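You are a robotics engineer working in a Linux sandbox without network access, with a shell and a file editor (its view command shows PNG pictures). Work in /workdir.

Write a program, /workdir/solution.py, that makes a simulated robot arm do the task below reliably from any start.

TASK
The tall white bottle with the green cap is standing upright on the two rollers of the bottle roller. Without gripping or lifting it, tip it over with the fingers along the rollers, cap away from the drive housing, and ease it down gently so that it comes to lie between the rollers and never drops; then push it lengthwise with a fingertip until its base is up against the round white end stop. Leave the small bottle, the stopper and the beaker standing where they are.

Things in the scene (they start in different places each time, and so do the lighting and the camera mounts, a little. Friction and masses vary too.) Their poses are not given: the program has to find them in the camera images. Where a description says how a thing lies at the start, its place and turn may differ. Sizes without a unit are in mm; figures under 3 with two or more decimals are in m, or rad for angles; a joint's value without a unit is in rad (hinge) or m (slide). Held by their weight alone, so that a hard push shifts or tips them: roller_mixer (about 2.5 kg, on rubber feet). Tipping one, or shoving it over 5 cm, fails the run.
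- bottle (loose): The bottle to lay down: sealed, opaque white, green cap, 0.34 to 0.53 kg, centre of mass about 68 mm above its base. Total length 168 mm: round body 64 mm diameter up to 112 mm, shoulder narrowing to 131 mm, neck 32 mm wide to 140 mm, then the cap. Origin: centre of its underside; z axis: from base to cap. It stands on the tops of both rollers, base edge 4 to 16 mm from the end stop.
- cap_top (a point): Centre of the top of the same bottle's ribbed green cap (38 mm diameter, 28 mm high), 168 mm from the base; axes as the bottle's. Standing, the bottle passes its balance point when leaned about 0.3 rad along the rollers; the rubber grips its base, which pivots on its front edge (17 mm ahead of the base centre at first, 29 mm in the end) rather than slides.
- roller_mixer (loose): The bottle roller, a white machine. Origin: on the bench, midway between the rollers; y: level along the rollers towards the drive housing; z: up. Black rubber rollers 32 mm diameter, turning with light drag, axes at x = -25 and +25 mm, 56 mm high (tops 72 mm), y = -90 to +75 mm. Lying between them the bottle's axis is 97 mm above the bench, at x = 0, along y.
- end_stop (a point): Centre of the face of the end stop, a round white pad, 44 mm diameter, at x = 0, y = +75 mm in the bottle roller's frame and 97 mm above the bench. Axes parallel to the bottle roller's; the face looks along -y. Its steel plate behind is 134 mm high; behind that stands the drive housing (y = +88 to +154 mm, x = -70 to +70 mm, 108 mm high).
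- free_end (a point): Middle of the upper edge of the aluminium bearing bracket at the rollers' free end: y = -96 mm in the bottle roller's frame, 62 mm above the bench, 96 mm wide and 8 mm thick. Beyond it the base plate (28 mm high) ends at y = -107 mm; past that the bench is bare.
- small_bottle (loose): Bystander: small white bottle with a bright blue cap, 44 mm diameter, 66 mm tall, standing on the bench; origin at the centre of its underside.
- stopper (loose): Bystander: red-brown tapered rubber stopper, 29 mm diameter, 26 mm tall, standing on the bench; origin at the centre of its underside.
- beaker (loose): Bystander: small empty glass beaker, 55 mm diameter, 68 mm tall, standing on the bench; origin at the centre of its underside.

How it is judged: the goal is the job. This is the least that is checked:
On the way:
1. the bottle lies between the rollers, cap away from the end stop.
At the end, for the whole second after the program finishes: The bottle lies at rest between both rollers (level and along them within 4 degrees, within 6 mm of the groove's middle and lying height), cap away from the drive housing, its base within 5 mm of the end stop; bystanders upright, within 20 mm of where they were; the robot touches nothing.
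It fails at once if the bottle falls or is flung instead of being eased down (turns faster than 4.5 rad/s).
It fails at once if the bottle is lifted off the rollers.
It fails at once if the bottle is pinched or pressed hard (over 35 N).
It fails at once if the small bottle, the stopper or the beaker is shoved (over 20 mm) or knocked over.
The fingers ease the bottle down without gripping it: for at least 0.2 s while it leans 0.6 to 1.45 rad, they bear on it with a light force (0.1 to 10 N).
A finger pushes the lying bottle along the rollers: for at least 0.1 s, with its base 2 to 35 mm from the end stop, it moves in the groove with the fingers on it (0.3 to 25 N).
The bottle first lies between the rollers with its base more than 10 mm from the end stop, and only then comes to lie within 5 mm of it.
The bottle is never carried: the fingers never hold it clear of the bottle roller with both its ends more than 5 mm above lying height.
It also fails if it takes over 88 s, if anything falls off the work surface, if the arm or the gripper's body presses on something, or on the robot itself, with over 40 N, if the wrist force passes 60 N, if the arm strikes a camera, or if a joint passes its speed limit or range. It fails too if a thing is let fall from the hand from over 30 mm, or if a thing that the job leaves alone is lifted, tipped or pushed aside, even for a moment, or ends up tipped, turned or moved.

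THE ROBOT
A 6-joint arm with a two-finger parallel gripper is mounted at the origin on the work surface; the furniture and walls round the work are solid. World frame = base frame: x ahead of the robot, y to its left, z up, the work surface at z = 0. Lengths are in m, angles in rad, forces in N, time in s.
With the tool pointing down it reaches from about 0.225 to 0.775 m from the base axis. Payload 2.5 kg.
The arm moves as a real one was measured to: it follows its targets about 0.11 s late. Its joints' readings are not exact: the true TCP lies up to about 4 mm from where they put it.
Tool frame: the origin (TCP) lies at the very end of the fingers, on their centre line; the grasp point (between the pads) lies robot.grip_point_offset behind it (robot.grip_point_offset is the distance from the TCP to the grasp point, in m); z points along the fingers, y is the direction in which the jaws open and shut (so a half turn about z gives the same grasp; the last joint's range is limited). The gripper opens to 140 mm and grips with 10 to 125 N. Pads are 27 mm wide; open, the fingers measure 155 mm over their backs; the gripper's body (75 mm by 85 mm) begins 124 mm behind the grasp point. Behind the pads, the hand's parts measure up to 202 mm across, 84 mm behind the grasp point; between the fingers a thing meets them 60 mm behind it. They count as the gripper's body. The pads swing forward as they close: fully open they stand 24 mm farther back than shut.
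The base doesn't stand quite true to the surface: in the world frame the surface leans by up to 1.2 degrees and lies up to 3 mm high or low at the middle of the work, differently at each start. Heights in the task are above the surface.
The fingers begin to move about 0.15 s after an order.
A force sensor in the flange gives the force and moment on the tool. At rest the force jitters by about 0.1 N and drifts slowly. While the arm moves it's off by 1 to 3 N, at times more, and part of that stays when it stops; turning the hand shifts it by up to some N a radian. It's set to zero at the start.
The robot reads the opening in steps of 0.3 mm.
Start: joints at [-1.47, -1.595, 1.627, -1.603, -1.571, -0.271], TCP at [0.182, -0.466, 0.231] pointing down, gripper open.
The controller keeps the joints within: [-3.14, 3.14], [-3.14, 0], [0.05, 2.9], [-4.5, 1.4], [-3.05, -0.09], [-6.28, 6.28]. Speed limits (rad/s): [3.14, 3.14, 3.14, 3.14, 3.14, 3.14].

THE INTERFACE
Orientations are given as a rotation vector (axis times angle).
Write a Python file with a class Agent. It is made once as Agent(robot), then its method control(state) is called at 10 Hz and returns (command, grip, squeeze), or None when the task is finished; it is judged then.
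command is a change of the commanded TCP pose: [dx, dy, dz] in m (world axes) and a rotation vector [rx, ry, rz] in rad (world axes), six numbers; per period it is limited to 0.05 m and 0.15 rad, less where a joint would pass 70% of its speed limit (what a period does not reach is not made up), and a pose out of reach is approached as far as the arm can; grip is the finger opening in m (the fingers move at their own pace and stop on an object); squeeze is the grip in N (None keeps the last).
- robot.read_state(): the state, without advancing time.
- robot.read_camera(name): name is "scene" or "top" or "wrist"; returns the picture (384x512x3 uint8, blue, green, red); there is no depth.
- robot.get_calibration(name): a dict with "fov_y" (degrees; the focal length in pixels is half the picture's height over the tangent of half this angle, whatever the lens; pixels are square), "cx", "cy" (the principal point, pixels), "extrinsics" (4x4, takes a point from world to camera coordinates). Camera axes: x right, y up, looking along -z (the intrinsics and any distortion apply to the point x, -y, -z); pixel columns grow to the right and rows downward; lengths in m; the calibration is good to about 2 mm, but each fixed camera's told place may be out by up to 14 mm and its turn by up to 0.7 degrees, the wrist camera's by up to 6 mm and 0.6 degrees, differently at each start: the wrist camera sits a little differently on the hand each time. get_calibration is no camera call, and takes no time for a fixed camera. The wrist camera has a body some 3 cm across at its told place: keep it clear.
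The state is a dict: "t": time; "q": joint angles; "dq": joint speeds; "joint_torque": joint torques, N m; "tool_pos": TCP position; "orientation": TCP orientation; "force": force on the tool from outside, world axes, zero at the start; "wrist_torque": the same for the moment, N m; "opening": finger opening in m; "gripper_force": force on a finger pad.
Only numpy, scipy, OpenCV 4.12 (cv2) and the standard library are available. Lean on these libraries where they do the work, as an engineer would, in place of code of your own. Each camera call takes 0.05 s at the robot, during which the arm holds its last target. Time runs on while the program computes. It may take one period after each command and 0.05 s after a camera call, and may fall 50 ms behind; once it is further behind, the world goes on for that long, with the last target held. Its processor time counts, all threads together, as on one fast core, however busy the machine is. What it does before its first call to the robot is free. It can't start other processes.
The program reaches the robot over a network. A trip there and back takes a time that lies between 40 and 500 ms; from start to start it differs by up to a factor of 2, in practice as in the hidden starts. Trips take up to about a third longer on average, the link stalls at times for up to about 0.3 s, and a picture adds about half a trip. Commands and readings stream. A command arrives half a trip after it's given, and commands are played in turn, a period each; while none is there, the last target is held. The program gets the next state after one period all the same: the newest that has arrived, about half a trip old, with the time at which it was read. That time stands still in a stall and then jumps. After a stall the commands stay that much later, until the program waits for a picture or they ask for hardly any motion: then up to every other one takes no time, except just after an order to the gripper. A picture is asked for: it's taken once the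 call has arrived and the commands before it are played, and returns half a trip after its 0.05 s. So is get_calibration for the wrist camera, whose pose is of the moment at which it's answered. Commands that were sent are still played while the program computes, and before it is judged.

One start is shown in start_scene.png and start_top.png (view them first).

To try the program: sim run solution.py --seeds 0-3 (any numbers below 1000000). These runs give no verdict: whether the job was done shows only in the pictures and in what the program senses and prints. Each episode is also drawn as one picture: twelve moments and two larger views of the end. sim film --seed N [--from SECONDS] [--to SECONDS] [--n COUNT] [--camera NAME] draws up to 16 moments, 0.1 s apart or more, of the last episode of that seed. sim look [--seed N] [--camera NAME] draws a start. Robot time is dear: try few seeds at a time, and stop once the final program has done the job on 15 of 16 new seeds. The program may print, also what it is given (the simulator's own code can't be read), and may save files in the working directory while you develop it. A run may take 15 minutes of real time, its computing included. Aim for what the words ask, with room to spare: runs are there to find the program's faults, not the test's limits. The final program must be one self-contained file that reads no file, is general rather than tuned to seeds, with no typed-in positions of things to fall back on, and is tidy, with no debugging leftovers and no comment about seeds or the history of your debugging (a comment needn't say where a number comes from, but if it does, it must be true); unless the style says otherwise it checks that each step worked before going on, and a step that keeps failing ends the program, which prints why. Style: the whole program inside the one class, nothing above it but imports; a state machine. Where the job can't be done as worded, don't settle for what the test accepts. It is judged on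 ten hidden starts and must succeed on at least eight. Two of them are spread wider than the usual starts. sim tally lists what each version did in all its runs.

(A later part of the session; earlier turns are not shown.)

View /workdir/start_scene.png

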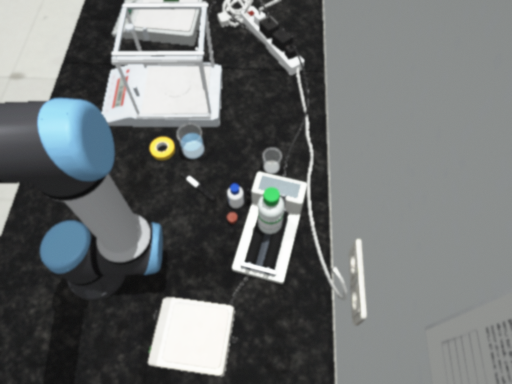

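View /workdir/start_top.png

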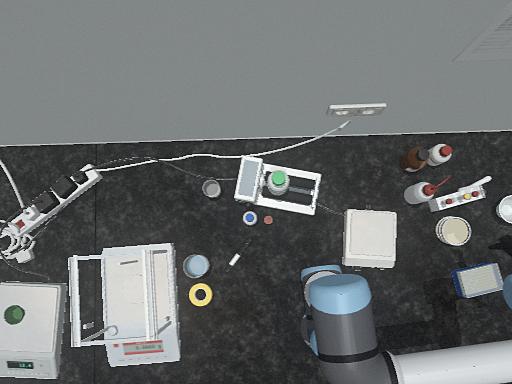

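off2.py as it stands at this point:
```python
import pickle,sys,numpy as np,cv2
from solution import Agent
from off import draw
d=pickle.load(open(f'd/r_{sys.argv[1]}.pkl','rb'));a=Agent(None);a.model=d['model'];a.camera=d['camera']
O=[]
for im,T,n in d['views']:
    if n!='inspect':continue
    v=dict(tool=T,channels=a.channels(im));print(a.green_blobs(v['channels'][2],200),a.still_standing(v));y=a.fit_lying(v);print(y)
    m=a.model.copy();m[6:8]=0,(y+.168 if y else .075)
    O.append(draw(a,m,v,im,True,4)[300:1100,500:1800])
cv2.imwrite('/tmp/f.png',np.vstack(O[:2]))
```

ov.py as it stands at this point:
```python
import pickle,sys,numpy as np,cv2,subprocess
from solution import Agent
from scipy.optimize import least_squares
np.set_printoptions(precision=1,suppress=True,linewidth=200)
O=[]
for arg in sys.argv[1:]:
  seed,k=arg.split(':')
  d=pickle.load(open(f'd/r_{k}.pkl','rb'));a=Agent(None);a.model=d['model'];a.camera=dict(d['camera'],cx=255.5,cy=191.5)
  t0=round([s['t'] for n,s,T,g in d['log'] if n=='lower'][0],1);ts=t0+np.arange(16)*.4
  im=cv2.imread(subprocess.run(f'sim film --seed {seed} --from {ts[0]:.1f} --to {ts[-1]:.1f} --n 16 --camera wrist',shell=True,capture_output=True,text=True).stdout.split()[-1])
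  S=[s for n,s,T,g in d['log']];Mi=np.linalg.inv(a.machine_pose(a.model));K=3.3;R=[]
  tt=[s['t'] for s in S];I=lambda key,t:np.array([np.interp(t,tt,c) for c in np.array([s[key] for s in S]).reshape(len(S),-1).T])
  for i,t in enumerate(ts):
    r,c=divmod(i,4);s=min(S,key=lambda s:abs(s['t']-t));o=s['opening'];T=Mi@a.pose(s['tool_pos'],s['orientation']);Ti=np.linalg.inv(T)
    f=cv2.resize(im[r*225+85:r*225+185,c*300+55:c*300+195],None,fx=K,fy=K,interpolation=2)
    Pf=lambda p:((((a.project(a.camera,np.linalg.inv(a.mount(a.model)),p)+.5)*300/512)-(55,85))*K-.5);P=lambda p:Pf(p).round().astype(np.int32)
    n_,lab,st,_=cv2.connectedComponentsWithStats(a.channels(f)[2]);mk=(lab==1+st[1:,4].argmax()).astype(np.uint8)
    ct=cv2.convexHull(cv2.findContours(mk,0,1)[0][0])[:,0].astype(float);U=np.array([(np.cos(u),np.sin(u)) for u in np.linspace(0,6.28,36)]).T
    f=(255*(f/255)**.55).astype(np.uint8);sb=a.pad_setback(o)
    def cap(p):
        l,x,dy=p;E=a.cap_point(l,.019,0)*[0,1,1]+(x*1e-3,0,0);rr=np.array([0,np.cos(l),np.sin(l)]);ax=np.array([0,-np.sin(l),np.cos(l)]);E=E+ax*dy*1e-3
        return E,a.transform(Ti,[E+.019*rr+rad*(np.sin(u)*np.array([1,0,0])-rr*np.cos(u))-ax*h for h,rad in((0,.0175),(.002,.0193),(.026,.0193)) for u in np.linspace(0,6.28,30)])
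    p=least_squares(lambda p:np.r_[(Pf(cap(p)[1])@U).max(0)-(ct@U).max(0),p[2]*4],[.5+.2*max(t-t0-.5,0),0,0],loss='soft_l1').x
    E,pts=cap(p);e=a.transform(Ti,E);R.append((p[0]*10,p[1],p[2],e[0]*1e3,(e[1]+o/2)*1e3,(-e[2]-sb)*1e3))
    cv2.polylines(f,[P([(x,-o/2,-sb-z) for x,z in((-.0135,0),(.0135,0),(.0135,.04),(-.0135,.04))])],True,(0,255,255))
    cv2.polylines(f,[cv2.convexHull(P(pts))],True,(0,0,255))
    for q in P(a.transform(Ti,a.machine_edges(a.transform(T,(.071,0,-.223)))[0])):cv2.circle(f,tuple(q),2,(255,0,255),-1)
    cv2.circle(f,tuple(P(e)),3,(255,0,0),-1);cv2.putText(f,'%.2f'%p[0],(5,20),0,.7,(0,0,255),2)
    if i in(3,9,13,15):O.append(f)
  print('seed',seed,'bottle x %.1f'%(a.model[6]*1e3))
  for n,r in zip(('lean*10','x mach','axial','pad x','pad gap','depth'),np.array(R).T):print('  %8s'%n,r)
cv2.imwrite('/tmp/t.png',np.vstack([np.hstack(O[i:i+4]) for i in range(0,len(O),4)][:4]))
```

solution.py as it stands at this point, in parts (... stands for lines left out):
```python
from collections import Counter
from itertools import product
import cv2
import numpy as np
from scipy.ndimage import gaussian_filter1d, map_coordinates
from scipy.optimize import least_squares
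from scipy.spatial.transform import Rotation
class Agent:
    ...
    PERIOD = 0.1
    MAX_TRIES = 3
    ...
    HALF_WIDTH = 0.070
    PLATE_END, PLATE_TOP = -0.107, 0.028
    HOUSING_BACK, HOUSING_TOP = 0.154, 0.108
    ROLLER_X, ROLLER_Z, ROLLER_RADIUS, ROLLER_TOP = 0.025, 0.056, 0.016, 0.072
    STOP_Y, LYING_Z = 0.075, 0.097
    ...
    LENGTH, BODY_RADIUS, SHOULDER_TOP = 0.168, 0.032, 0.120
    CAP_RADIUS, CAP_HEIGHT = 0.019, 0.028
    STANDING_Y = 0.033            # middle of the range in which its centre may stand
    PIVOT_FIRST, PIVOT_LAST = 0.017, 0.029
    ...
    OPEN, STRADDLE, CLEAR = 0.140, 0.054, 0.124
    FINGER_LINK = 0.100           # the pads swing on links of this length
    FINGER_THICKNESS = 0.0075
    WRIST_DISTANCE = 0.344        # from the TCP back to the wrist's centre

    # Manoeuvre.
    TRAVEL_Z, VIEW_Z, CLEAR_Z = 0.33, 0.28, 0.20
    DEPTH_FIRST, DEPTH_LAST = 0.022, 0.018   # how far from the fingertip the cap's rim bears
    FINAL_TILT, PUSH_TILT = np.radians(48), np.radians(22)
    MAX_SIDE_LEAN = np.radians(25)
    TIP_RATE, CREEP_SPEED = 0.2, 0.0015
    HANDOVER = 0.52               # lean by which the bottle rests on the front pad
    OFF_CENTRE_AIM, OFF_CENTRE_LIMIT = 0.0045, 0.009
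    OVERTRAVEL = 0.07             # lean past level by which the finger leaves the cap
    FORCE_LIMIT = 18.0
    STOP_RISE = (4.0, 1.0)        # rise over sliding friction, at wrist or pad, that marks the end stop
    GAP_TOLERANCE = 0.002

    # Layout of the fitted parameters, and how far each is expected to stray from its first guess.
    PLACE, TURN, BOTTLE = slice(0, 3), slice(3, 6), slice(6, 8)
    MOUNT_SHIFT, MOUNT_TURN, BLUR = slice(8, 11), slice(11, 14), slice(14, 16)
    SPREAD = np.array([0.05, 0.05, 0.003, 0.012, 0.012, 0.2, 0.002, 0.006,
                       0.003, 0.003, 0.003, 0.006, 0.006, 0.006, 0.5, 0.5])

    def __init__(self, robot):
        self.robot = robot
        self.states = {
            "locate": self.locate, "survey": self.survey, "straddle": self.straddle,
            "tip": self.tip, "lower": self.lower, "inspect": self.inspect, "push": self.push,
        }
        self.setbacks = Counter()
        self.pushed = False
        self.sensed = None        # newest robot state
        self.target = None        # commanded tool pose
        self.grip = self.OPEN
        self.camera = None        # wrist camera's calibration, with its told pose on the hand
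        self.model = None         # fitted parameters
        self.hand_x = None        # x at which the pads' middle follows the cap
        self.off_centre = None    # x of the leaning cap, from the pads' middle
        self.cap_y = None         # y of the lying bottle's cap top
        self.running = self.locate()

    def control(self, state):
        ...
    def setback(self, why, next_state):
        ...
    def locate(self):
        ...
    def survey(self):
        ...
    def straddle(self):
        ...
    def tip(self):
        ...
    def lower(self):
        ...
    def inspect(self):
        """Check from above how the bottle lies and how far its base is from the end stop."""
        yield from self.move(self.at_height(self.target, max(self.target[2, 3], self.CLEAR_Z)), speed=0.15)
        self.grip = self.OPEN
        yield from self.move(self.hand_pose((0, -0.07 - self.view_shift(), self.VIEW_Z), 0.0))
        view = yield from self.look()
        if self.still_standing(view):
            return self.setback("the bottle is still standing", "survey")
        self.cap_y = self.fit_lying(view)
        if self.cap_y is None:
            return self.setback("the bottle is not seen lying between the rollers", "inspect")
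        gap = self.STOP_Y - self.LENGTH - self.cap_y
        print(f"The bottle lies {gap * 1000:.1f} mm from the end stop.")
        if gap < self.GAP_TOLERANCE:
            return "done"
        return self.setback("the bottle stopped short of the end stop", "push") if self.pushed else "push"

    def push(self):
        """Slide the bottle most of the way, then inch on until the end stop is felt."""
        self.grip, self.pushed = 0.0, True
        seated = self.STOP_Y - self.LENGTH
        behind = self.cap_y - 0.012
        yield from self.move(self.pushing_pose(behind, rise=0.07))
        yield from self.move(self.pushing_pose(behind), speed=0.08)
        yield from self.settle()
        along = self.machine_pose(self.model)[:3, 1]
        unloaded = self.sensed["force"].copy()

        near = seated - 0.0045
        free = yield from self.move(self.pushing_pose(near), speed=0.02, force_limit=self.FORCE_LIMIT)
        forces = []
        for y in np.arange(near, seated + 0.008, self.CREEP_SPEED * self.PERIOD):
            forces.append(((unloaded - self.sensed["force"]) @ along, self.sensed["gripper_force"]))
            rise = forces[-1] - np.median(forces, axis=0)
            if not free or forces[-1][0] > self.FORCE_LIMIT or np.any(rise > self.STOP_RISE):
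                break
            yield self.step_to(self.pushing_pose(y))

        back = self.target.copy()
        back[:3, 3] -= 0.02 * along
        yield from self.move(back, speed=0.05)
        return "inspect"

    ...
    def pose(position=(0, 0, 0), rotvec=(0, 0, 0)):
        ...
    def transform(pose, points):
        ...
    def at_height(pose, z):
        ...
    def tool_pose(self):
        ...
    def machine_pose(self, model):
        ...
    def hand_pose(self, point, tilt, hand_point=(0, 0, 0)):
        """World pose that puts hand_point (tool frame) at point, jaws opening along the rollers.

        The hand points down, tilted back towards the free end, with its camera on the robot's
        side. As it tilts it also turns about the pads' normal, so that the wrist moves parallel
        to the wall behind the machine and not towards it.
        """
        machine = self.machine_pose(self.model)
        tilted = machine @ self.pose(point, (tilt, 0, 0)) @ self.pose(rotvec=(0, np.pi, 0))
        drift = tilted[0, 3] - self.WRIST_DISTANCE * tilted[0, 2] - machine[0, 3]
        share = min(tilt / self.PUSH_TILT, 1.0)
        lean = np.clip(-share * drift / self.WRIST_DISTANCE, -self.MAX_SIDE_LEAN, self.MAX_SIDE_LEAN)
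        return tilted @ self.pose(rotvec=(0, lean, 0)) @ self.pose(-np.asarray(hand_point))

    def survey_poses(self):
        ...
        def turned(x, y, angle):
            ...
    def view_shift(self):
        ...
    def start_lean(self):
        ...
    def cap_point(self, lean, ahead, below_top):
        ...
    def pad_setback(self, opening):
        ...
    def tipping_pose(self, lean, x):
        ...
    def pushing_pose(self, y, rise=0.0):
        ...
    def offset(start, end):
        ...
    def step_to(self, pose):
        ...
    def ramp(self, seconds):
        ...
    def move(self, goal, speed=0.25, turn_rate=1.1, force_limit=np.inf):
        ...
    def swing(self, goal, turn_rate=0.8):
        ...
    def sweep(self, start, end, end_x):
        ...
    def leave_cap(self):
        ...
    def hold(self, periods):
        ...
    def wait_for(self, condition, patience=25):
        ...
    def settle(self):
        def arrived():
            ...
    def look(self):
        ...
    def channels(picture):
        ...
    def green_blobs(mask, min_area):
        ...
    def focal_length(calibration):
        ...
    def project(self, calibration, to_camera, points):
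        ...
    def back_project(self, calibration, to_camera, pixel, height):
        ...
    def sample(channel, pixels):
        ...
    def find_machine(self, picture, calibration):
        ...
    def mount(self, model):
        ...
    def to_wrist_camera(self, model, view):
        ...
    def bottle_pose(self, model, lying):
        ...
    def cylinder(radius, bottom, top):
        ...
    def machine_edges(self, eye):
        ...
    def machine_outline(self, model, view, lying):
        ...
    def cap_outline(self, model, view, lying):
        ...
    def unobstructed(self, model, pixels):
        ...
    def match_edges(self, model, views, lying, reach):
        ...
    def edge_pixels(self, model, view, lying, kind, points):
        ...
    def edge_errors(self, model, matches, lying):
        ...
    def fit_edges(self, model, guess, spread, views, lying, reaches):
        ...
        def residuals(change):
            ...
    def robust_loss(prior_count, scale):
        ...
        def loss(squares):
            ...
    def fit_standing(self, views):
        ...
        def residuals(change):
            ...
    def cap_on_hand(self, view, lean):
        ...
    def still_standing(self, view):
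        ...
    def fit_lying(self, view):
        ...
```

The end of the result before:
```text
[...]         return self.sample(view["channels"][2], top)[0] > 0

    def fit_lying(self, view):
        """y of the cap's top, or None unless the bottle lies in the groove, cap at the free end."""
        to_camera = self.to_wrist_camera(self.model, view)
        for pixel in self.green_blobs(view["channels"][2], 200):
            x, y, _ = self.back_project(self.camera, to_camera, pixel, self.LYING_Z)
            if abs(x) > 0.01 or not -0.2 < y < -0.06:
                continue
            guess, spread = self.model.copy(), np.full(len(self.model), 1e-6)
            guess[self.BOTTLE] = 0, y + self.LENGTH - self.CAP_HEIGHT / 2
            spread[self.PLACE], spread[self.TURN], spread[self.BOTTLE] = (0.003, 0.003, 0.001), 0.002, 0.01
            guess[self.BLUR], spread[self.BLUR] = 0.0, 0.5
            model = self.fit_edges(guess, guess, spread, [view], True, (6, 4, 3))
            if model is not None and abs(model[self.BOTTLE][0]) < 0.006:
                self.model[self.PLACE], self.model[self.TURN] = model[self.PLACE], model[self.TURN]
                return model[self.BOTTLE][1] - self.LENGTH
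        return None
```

```bash
cd /workdir; python3 - <<'E'
s=open('solution.py').read()
def rep(a,b):
    global s
    assert s.count(a)==1,a
    s=s.replace(a,b)
rep("self.pushed = False","self.pushes = 0")
rep('if self.pushed else','if self.pushes else')
rep('''        self.grip, self.pushed = 0.0, True
''','''        # A repeated push is firmer: it may meet the cap only while inching, and must not stop there.
        stop_rise = (1 + 2 * self.pushes) * np.array(self.STOP_RISE)
        self.pushes += 1
        self.grip = 0.0
''')
rep("rise > self.STOP_RISE","rise > stop_rise")
rep('''        lean = np.clip(-share * drift / self.WRIST_DISTANCE, -self.MAX_SIDE_LEAN, self.MAX_SIDE_LEAN)
        return tilted @ self.pose(rotvec=(0, lean, 0))''','''        turn = np.clip(-share * drift / self.WRIST_DISTANCE, -self.MAX_SIDE_TURN, self.MAX_SIDE_TURN)
        return tilted @ self.pose(rotvec=(0, turn, 0))''')
rep("MAX_SIDE_LEAN =","MAX_SIDE_TURN =")
rep("    # Layout of the fitted parameters, and how far each is expected to stray from its first guess.\n",
"""    # Layout of the fitted parameters, and how far each is expected to stray from its first guess:
    # the machine's pose, the bottle's x and y on it, the wrist camera's error of mounting, and
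    # the pixels by which blur shifts white and green edges.
""")
open('solution.py','w').write(s)
E
sim run solution.py --seeds 1000-1003
```

```text
seed 1000: ran (47.24 s, 0.29 s of it while the program computed)
  peaks (forces smoothed over 0.04 s; joint_speed as a share of its limit): {'wrist_N': 5.93, 'joint_speed': 0.38}
  printed:
    The cap rests 1.5 mm from the middle of the pad.
    The bottle lies 67.8 mm from the end stop.
    The bottle lies -1.6 mm from the end stop.
seed 1001: ran (45.13 s, 0.3 s of it while the program computed)
  peaks (forces smoothed over 0.04 s; joint_speed as a share of its limit): {'wrist_N': 6.69, 'joint_speed': 0.34}
  printed:
    The cap rests 1.9 mm from the middle of the pad.
    The bottle lies 69.8 mm from the end stop.
    The bottle lies -0.5 mm from the end stop.
seed 1002: ran (46.24 s, 0.28 s of it while the program computed)
  peaks (forces smoothed over 0.04 s; joint_speed as a share of its limit): {'wrist_N': 5.57, 'joint_speed': 0.34}
  printed:
    The cap rests 1.8 mm from the middle of the pad.
    The bottle lies 64.9 mm from the end stop.
    The bottle lies -1.4 mm from the end stop.
seed 1003: ran (46.34 s, 0.27 s of it while the program computed)
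  peaks (forces smoothed over 0.04 s; joint_speed as a share of its limit): {'wrist_N': 6.92, 'joint_speed': 0.34}
  printed:
    The cap rests 2.6 mm from the middle of the pad.
    The bottle lies 64.9 mm from the end stop.
    The bottle lies -0.6 mm from the end stop.
seed 1000 drawn, picture: /workdir/pics/film_21_1000.png
seed 1001 drawn, picture: /workdir/pics/film_21_1001.png
seed 1002 drawn, picture: /workdir/pics/film_21_1002.png
seed 1003 drawn, picture: /workdir/pics/film_21_1003.png
4 run
```

View /workdir/pics/film_21_1000.png

```bash
cd /workdir; sim run solution.py --seeds 1004-1009
```

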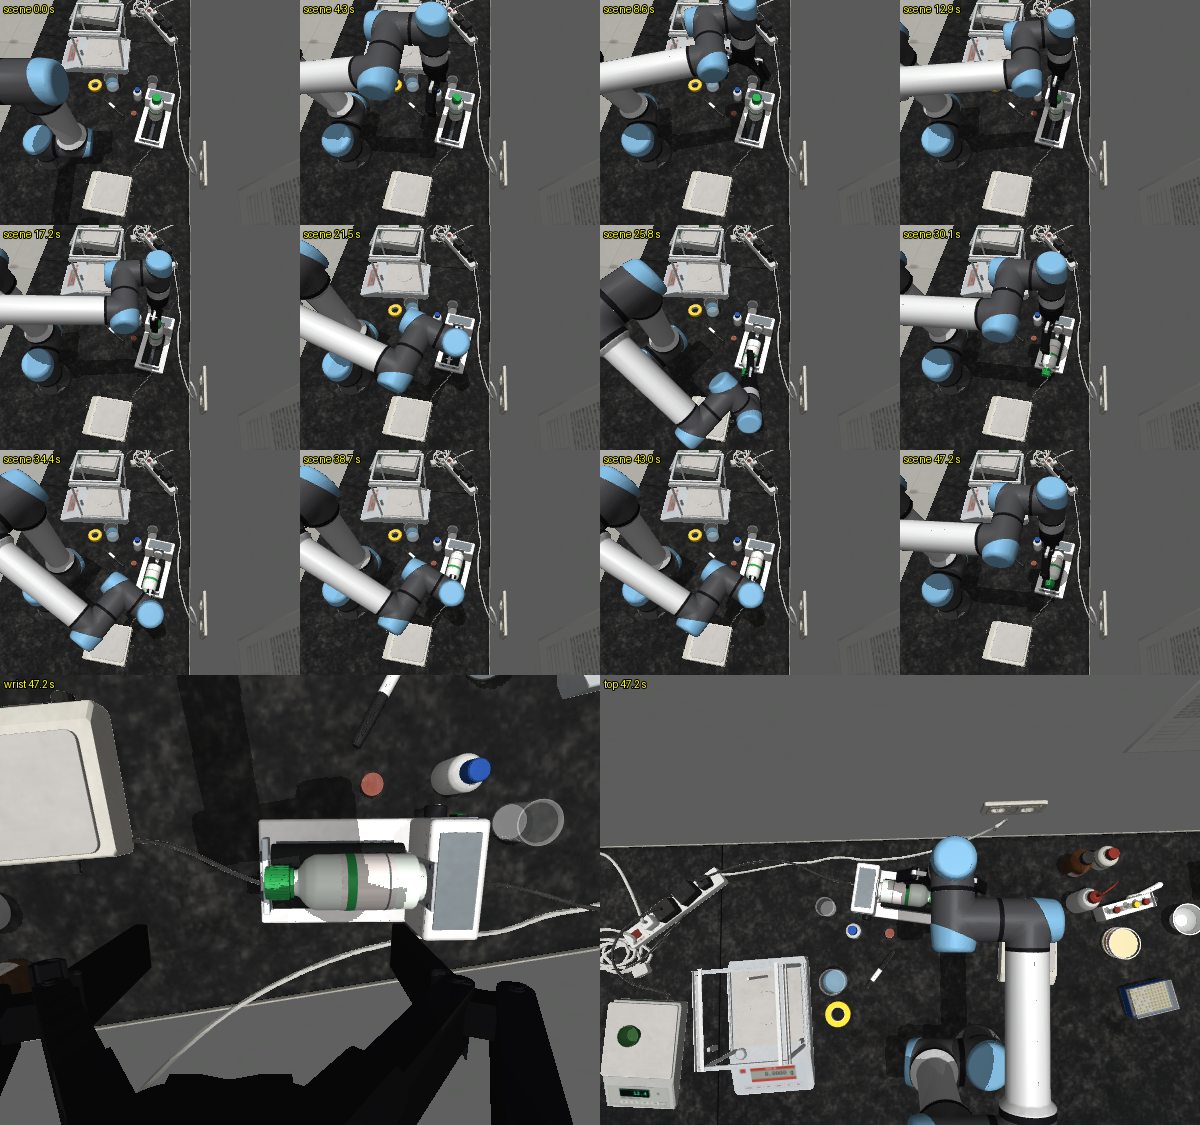

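```text
seed 1004: ran (44.58 s, 0.28 s of it while the program computed)
  peaks (forces smoothed over 0.04 s; joint_speed as a share of its limit): {'wrist_N': 6.1, 'joint_speed': 0.34}
  printed:
    The cap rests 3.5 mm from the middle of the pad.
    The bottle lies 59.0 mm from the end stop.
    The bottle lies -0.7 mm from the end stop.
seed 1005: ran (54.43 s, 0.29 s of it while the program computed)
  peaks (forces smoothed over 0.04 s; joint_speed as a share of its limit): {'wrist_N': 5.76, 'joint_speed': 0.34}
  printed:
    The cap rests 8.3 mm from the middle of the pad.
    Trying again: the cap landed too far from the pad's middle.
    The cap rests 2.2 mm from the middle of the pad.
    The bottle lies 56.7 mm from the end stop.
    The bottle lies -1.6 mm from the end stop.
seed 1006: ran (45.77 s, 0.27 s of it while the program computed)
  peaks (forces smoothed over 0.04 s; joint_speed as a share of its limit): {'wrist_N': 5.22, 'joint_speed': 0.34}
  printed:
    The cap rests 3.5 mm from the middle of the pad.
    The bottle lies 68.5 mm from the end stop.
    The bottle lies -1.2 mm from the end stop.
seed 1007: ran (45.63 s, 0.33 s of it while the program computed)
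  peaks (forces smoothed over 0.04 s; joint_speed as a share of its limit): {'wrist_N': 5.08, 'joint_speed': 0.34}
  printed:
    The cap rests 2.6 mm from the middle of the pad.
    The bottle lies 57.7 mm from the end stop.
    The bottle lies -1.7 mm from the end stop.
seed 1008: ran (51.8 s, 0.26 s of it while the program computed)
  peaks (forces smoothed over 0.04 s; joint_speed as a share of its limit): {'wrist_N': 5.47, 'joint_speed': 0.34}
  printed:
    The cap rests 8.7 mm from the middle of the pad.
    Trying again: the cap landed too far from the pad's middle.
    The cap rests 0.6 mm from the middle of the pad.
    The bottle lies 58.9 mm from the end stop.
    The bottle lies -0.1 mm from the end stop.
seed 1009: ran (45.56 s, 0.28 s of it while the program computed)
  peaks (forces smoothed over 0.04 s; joint_speed as a share of its limit): {'wrist_N': 5.28, 'joint_speed': 0.34}
  printed:
    The cap rests 3.5 mm from the middle of the pad.
    The bottle lies 65.1 mm from the end stop.
    The bottle lies -0.9 mm from the end stop.
seed 1004 drawn, picture: /workdir/pics/film_27_1004.png
seed 1005 drawn, picture: /workdir/pics/film_27_1005.png
seed 1006 drawn, picture: /workdir/pics/film_27_1006.png
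seed 1007 drawn, picture: /workdir/pics/film_27_1007.png
seed 1008 drawn, picture: /workdir/pics/film_27_1008.png
seed 1009 drawn, picture: /workdir/pics/film_27_1009.png
6 run
```

```bash
cd /workdir; sim run solution.py --seeds 1010-1015; python3 - <<'E'
import cv2,glob,numpy as np
O=[];P=[]
for s in range(1000,1016):
    im=cv2.imread(glob.glob(f'pics/film_*_{s}.png')[0]);o=im[715:965,190:590].copy();cv2.putText(o,str(s),(5,240),0,.7,(0,255,255),2);O.append(o)
    P.append(cv2.resize(np.hstack([im[50:190,105:205],im[500:640,1005:1105]]),None,fx=2,fy=2,interpolation=2))
cv2.imwrite('/tmp/f.png',np.vstack([np.hstack(O[i:i+4]) for i in range(0,16,4)]))
cv2.imwrite('/tmp/t.png',np.vstack([np.hstack(P[i:i+4]) for i in range(0,16,4)]))
E
sim film --seed 1009 --from 16.6 --to 18.1 --n 16 --camera wrist | tee o2; cp $(awk '{print $2}' o2) /tmp/h.png; sim tally
```

View /tmp/f.png

View /tmp/t.png

View /tmp/h.png

```text
seed 1010: ran (53.45 s, 0.18 s of it while the program computed)
  peaks (forces smoothed over 0.04 s; joint_speed as a share of its limit): {'wrist_N': 7.15, 'joint_speed': 0.34}
  printed:
    The cap rests 6.4 mm from the middle of the pad.
    Trying again: the cap landed too far from the pad's middle.
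    The cap rests 0.1 mm from the middle of the pad.
    The bottle lies 62.5 mm from the end stop.
    The bottle lies -1.7 mm from the end stop.
seed 1011: ran (47.48 s, 0.31 s of it while the program computed)
  peaks (forces smoothed over 0.04 s; joint_speed as a share of its limit): {'wrist_N': 6.38, 'joint_speed': 0.39}
  printed:
    The cap rests 4.5 mm from the middle of the pad.
    The bottle lies 67.7 mm from the end stop.
    The bottle lies -0.9 mm from the end stop.
seed 1012: ran (45.55 s, 0.3 s of it while the program computed)
  peaks (forces smoothed over 0.04 s; joint_speed as a share of its limit): {'wrist_N': 5.76, 'joint_speed': 0.34}
  printed:
    The cap rests 0.5 mm from the middle of the pad.
    The bottle lies 64.3 mm from the end stop.
    The bottle lies -1.1 mm from the end stop.
seed 1013: ran (45.58 s, 0.28 s of it while the program computed)
  peaks (forces smoothed over 0.04 s; joint_speed as a share of its limit): {'wrist_N': 8.31, 'joint_speed': 0.34}
  printed:
    The cap rests 2.7 mm from the middle of the pad.
    The bottle lies 69.6 mm from the end stop.
    The bottle lies -0.6 mm from the end stop.
seed 1014: ran (46.59 s, 0.28 s of it while the program computed)
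  peaks (forces smoothed over 0.04 s; joint_speed as a share of its limit): {'wrist_N': 5.67, 'joint_speed': 0.34}
  printed:
    The cap rests 0.7 mm from the middle of the pad.
    The bottle lies 69.3 mm from the end stop.
    The bottle lies -0.6 mm from the end stop.
seed 1015: ran (53.29 s, 0.26 s of it while the program computed)
  peaks (forces smoothed over 0.04 s; joint_speed as a share of its limit): {'wrist_N': 6.98, 'joint_speed': 0.35}
  printed:
    The cap rests 7.1 mm from the middle of the pad.
    Trying again: the cap landed too far from the pad's middle.
    The cap rests 2.4 mm from the middle of the pad.
    The bottle lies 68.1 mm from the end stop.
    The bottle lies -0.7 mm from the end stop.
seed 1010 drawn, picture: /workdir/pics/film_33_1010.png
seed 1011 drawn, picture: /workdir/pics/film_33_1011.png
seed 1012 drawn, picture: /workdir/pics/film_33_1012.png
seed 1013 drawn, picture: /workdir/pics/film_33_1013.png
seed 1014 drawn, picture: /workdir/pics/film_33_1014.png
seed 1015 drawn, picture: /workdir/pics/film_33_1015.png
6 run
picture: /workdir/pics/part_13_1009.png
version 1, probe.py: 1 runs, on seeds 0; peak wrist force 0 N, highest fall 0 mm, largest shift of a thing to be left alone 0 mm
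version 2, probe.py: 2 runs, on seeds 1-2; peak wrist force 2 N, highest fall 0 mm, largest shift of a thing to be left alone 0 mm
version 3, dev.py: 1 runs, on seeds 2; peak wrist force 45 N, highest fall 0 mm, largest shift of a thing to be left alone 0 mm
version 4, dev.py: 1 runs, on seeds 2; peak wrist force 9 N, highest fall 0 mm, largest shift of a thing to be left alone 0 mm
version 5, dev.py: 4 runs, on seeds 6,14,20,29; peak wrist force 6 N, highest fall 0 mm, largest shift of a thing to be left alone 0 mm
version 6, dev.py: 4 runs, on seeds 1,6,13,21; peak wrist force 6 N, highest fall 0 mm, largest shift of a thing to be left alone 0 mm
version 7, dev.py: 2 runs, on seeds 6,13; peak wrist force 2 N, highest fall 0 mm, largest shift of a thing to be left alone 0 mm
version 8, dev.py: 2 runs, on seeds 6,13; peak wrist force 6 N, highest fall 0 mm, largest shift of a thing to be left alone 0 mm
version 9, solution.py as it stands: 16 runs, on seeds 1000-1015; peak wrist force 8 N, highest fall 0 mm, largest shift of a thing to be left alone 0 mm
```

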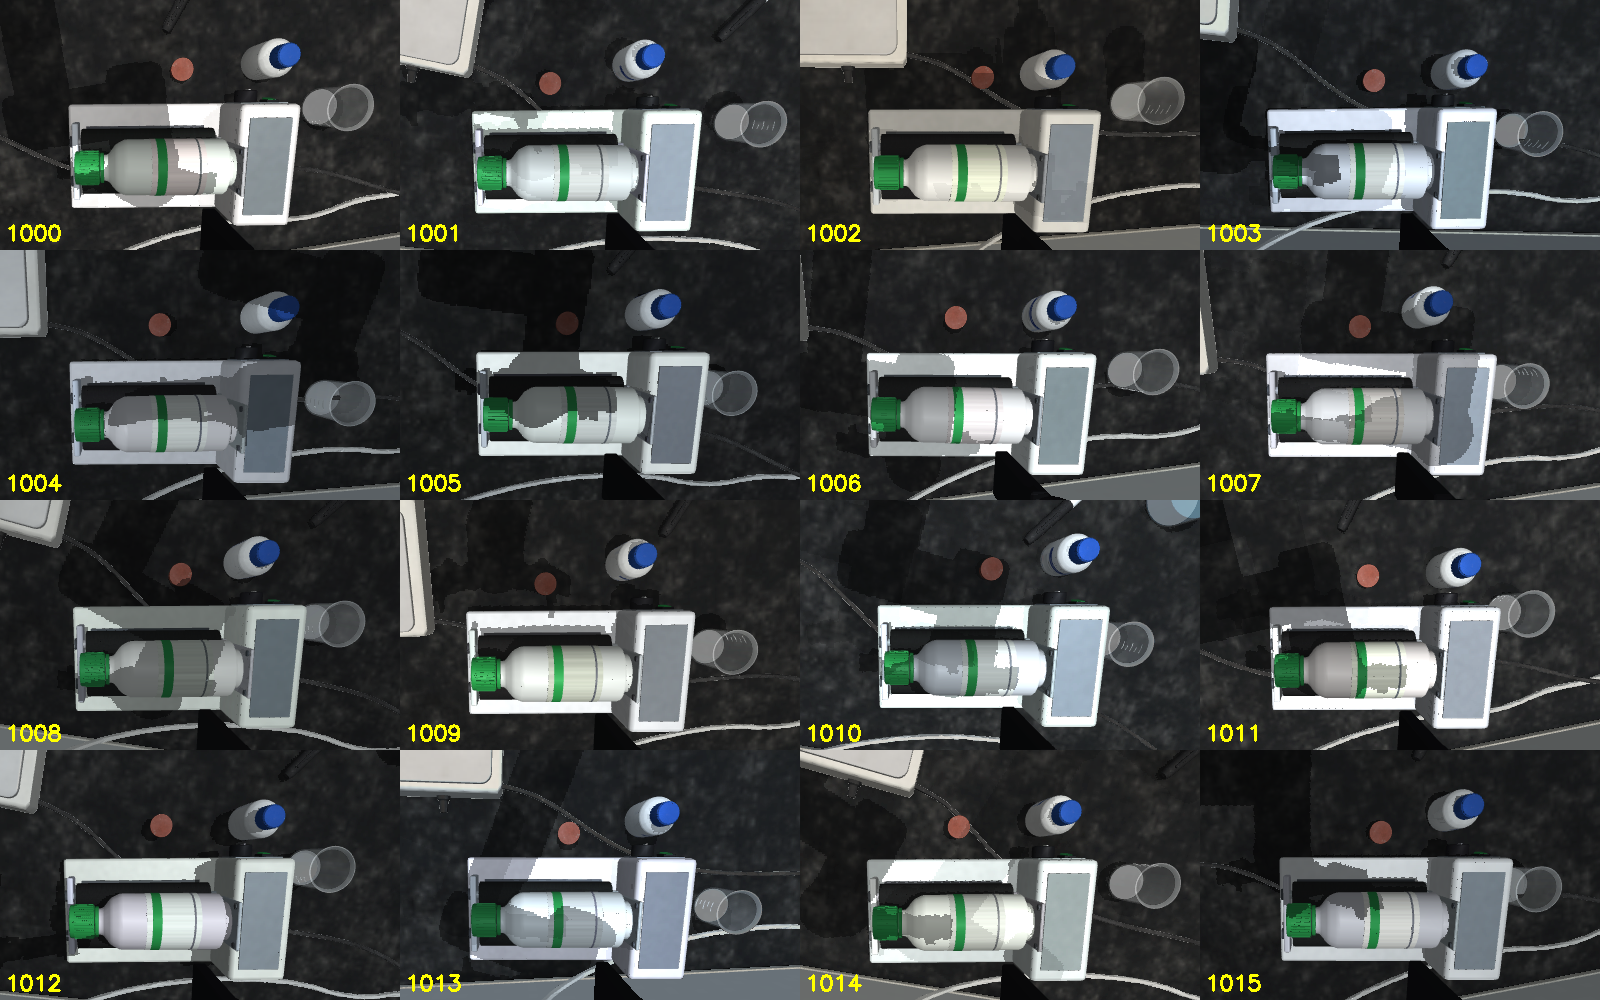

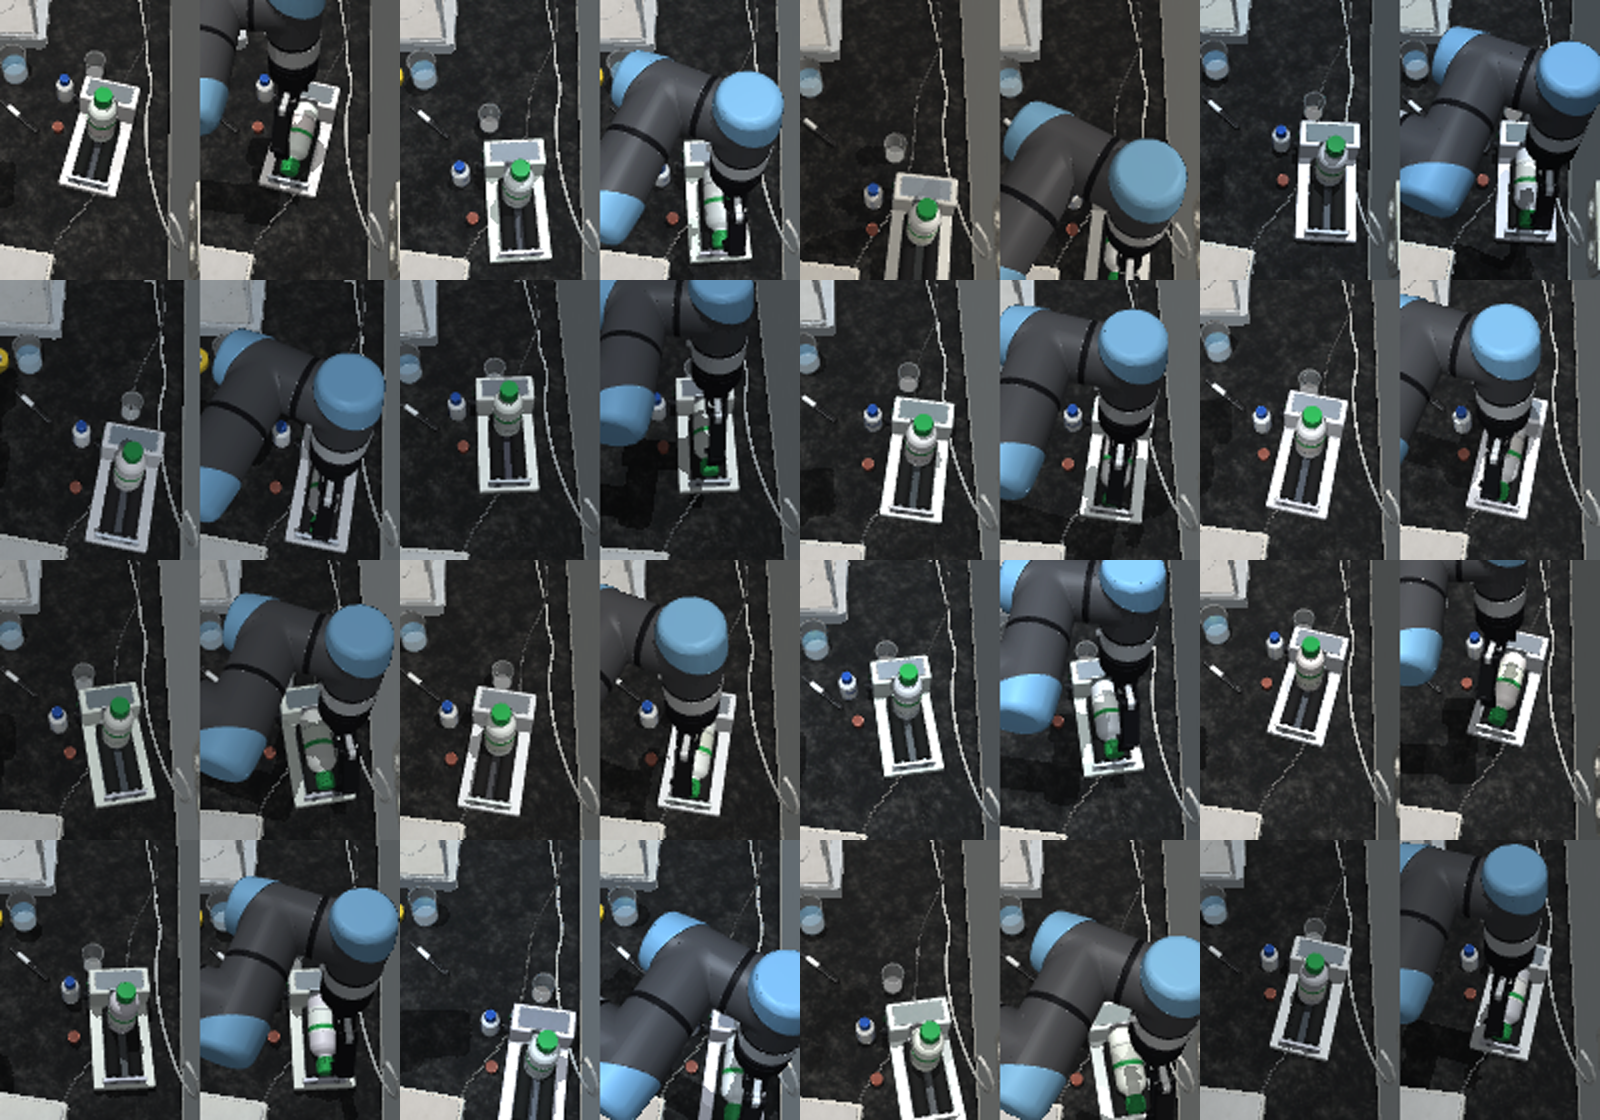

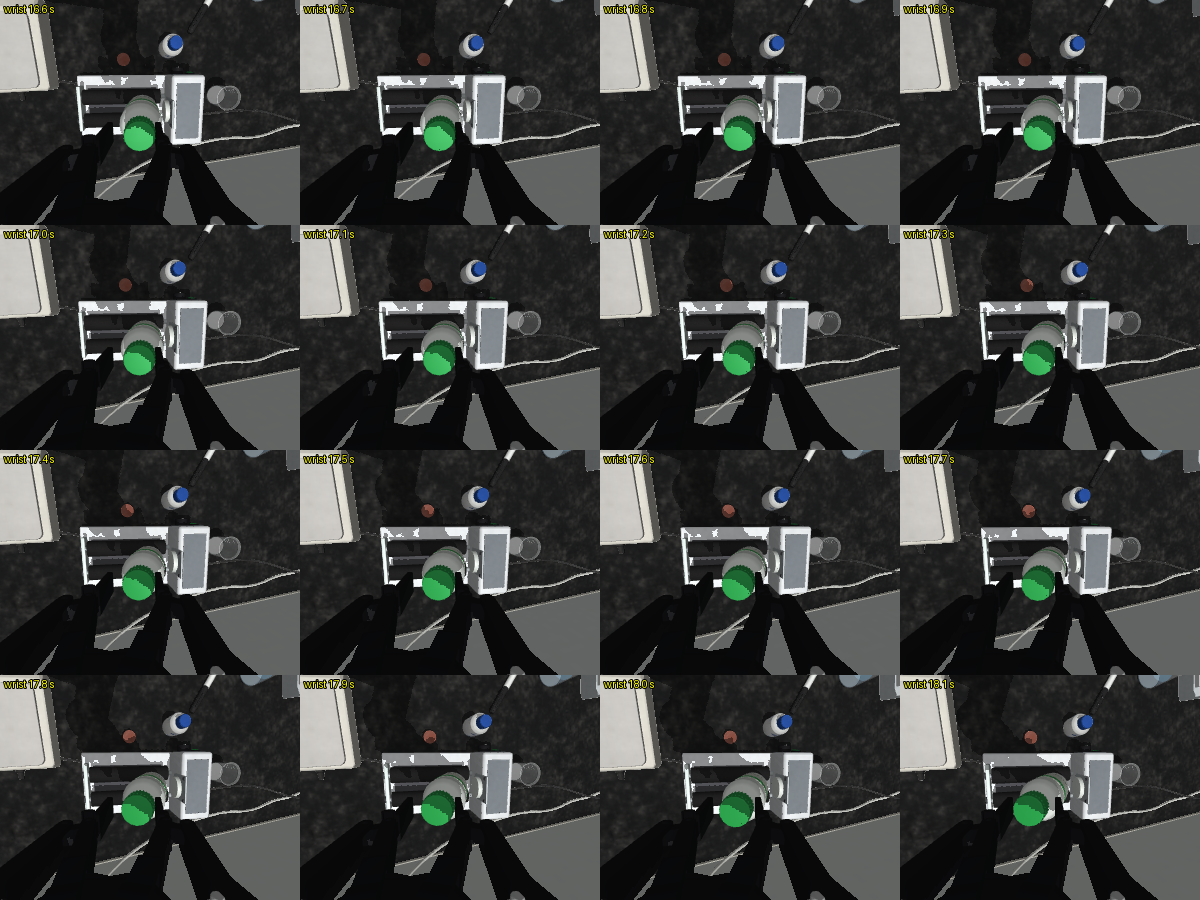

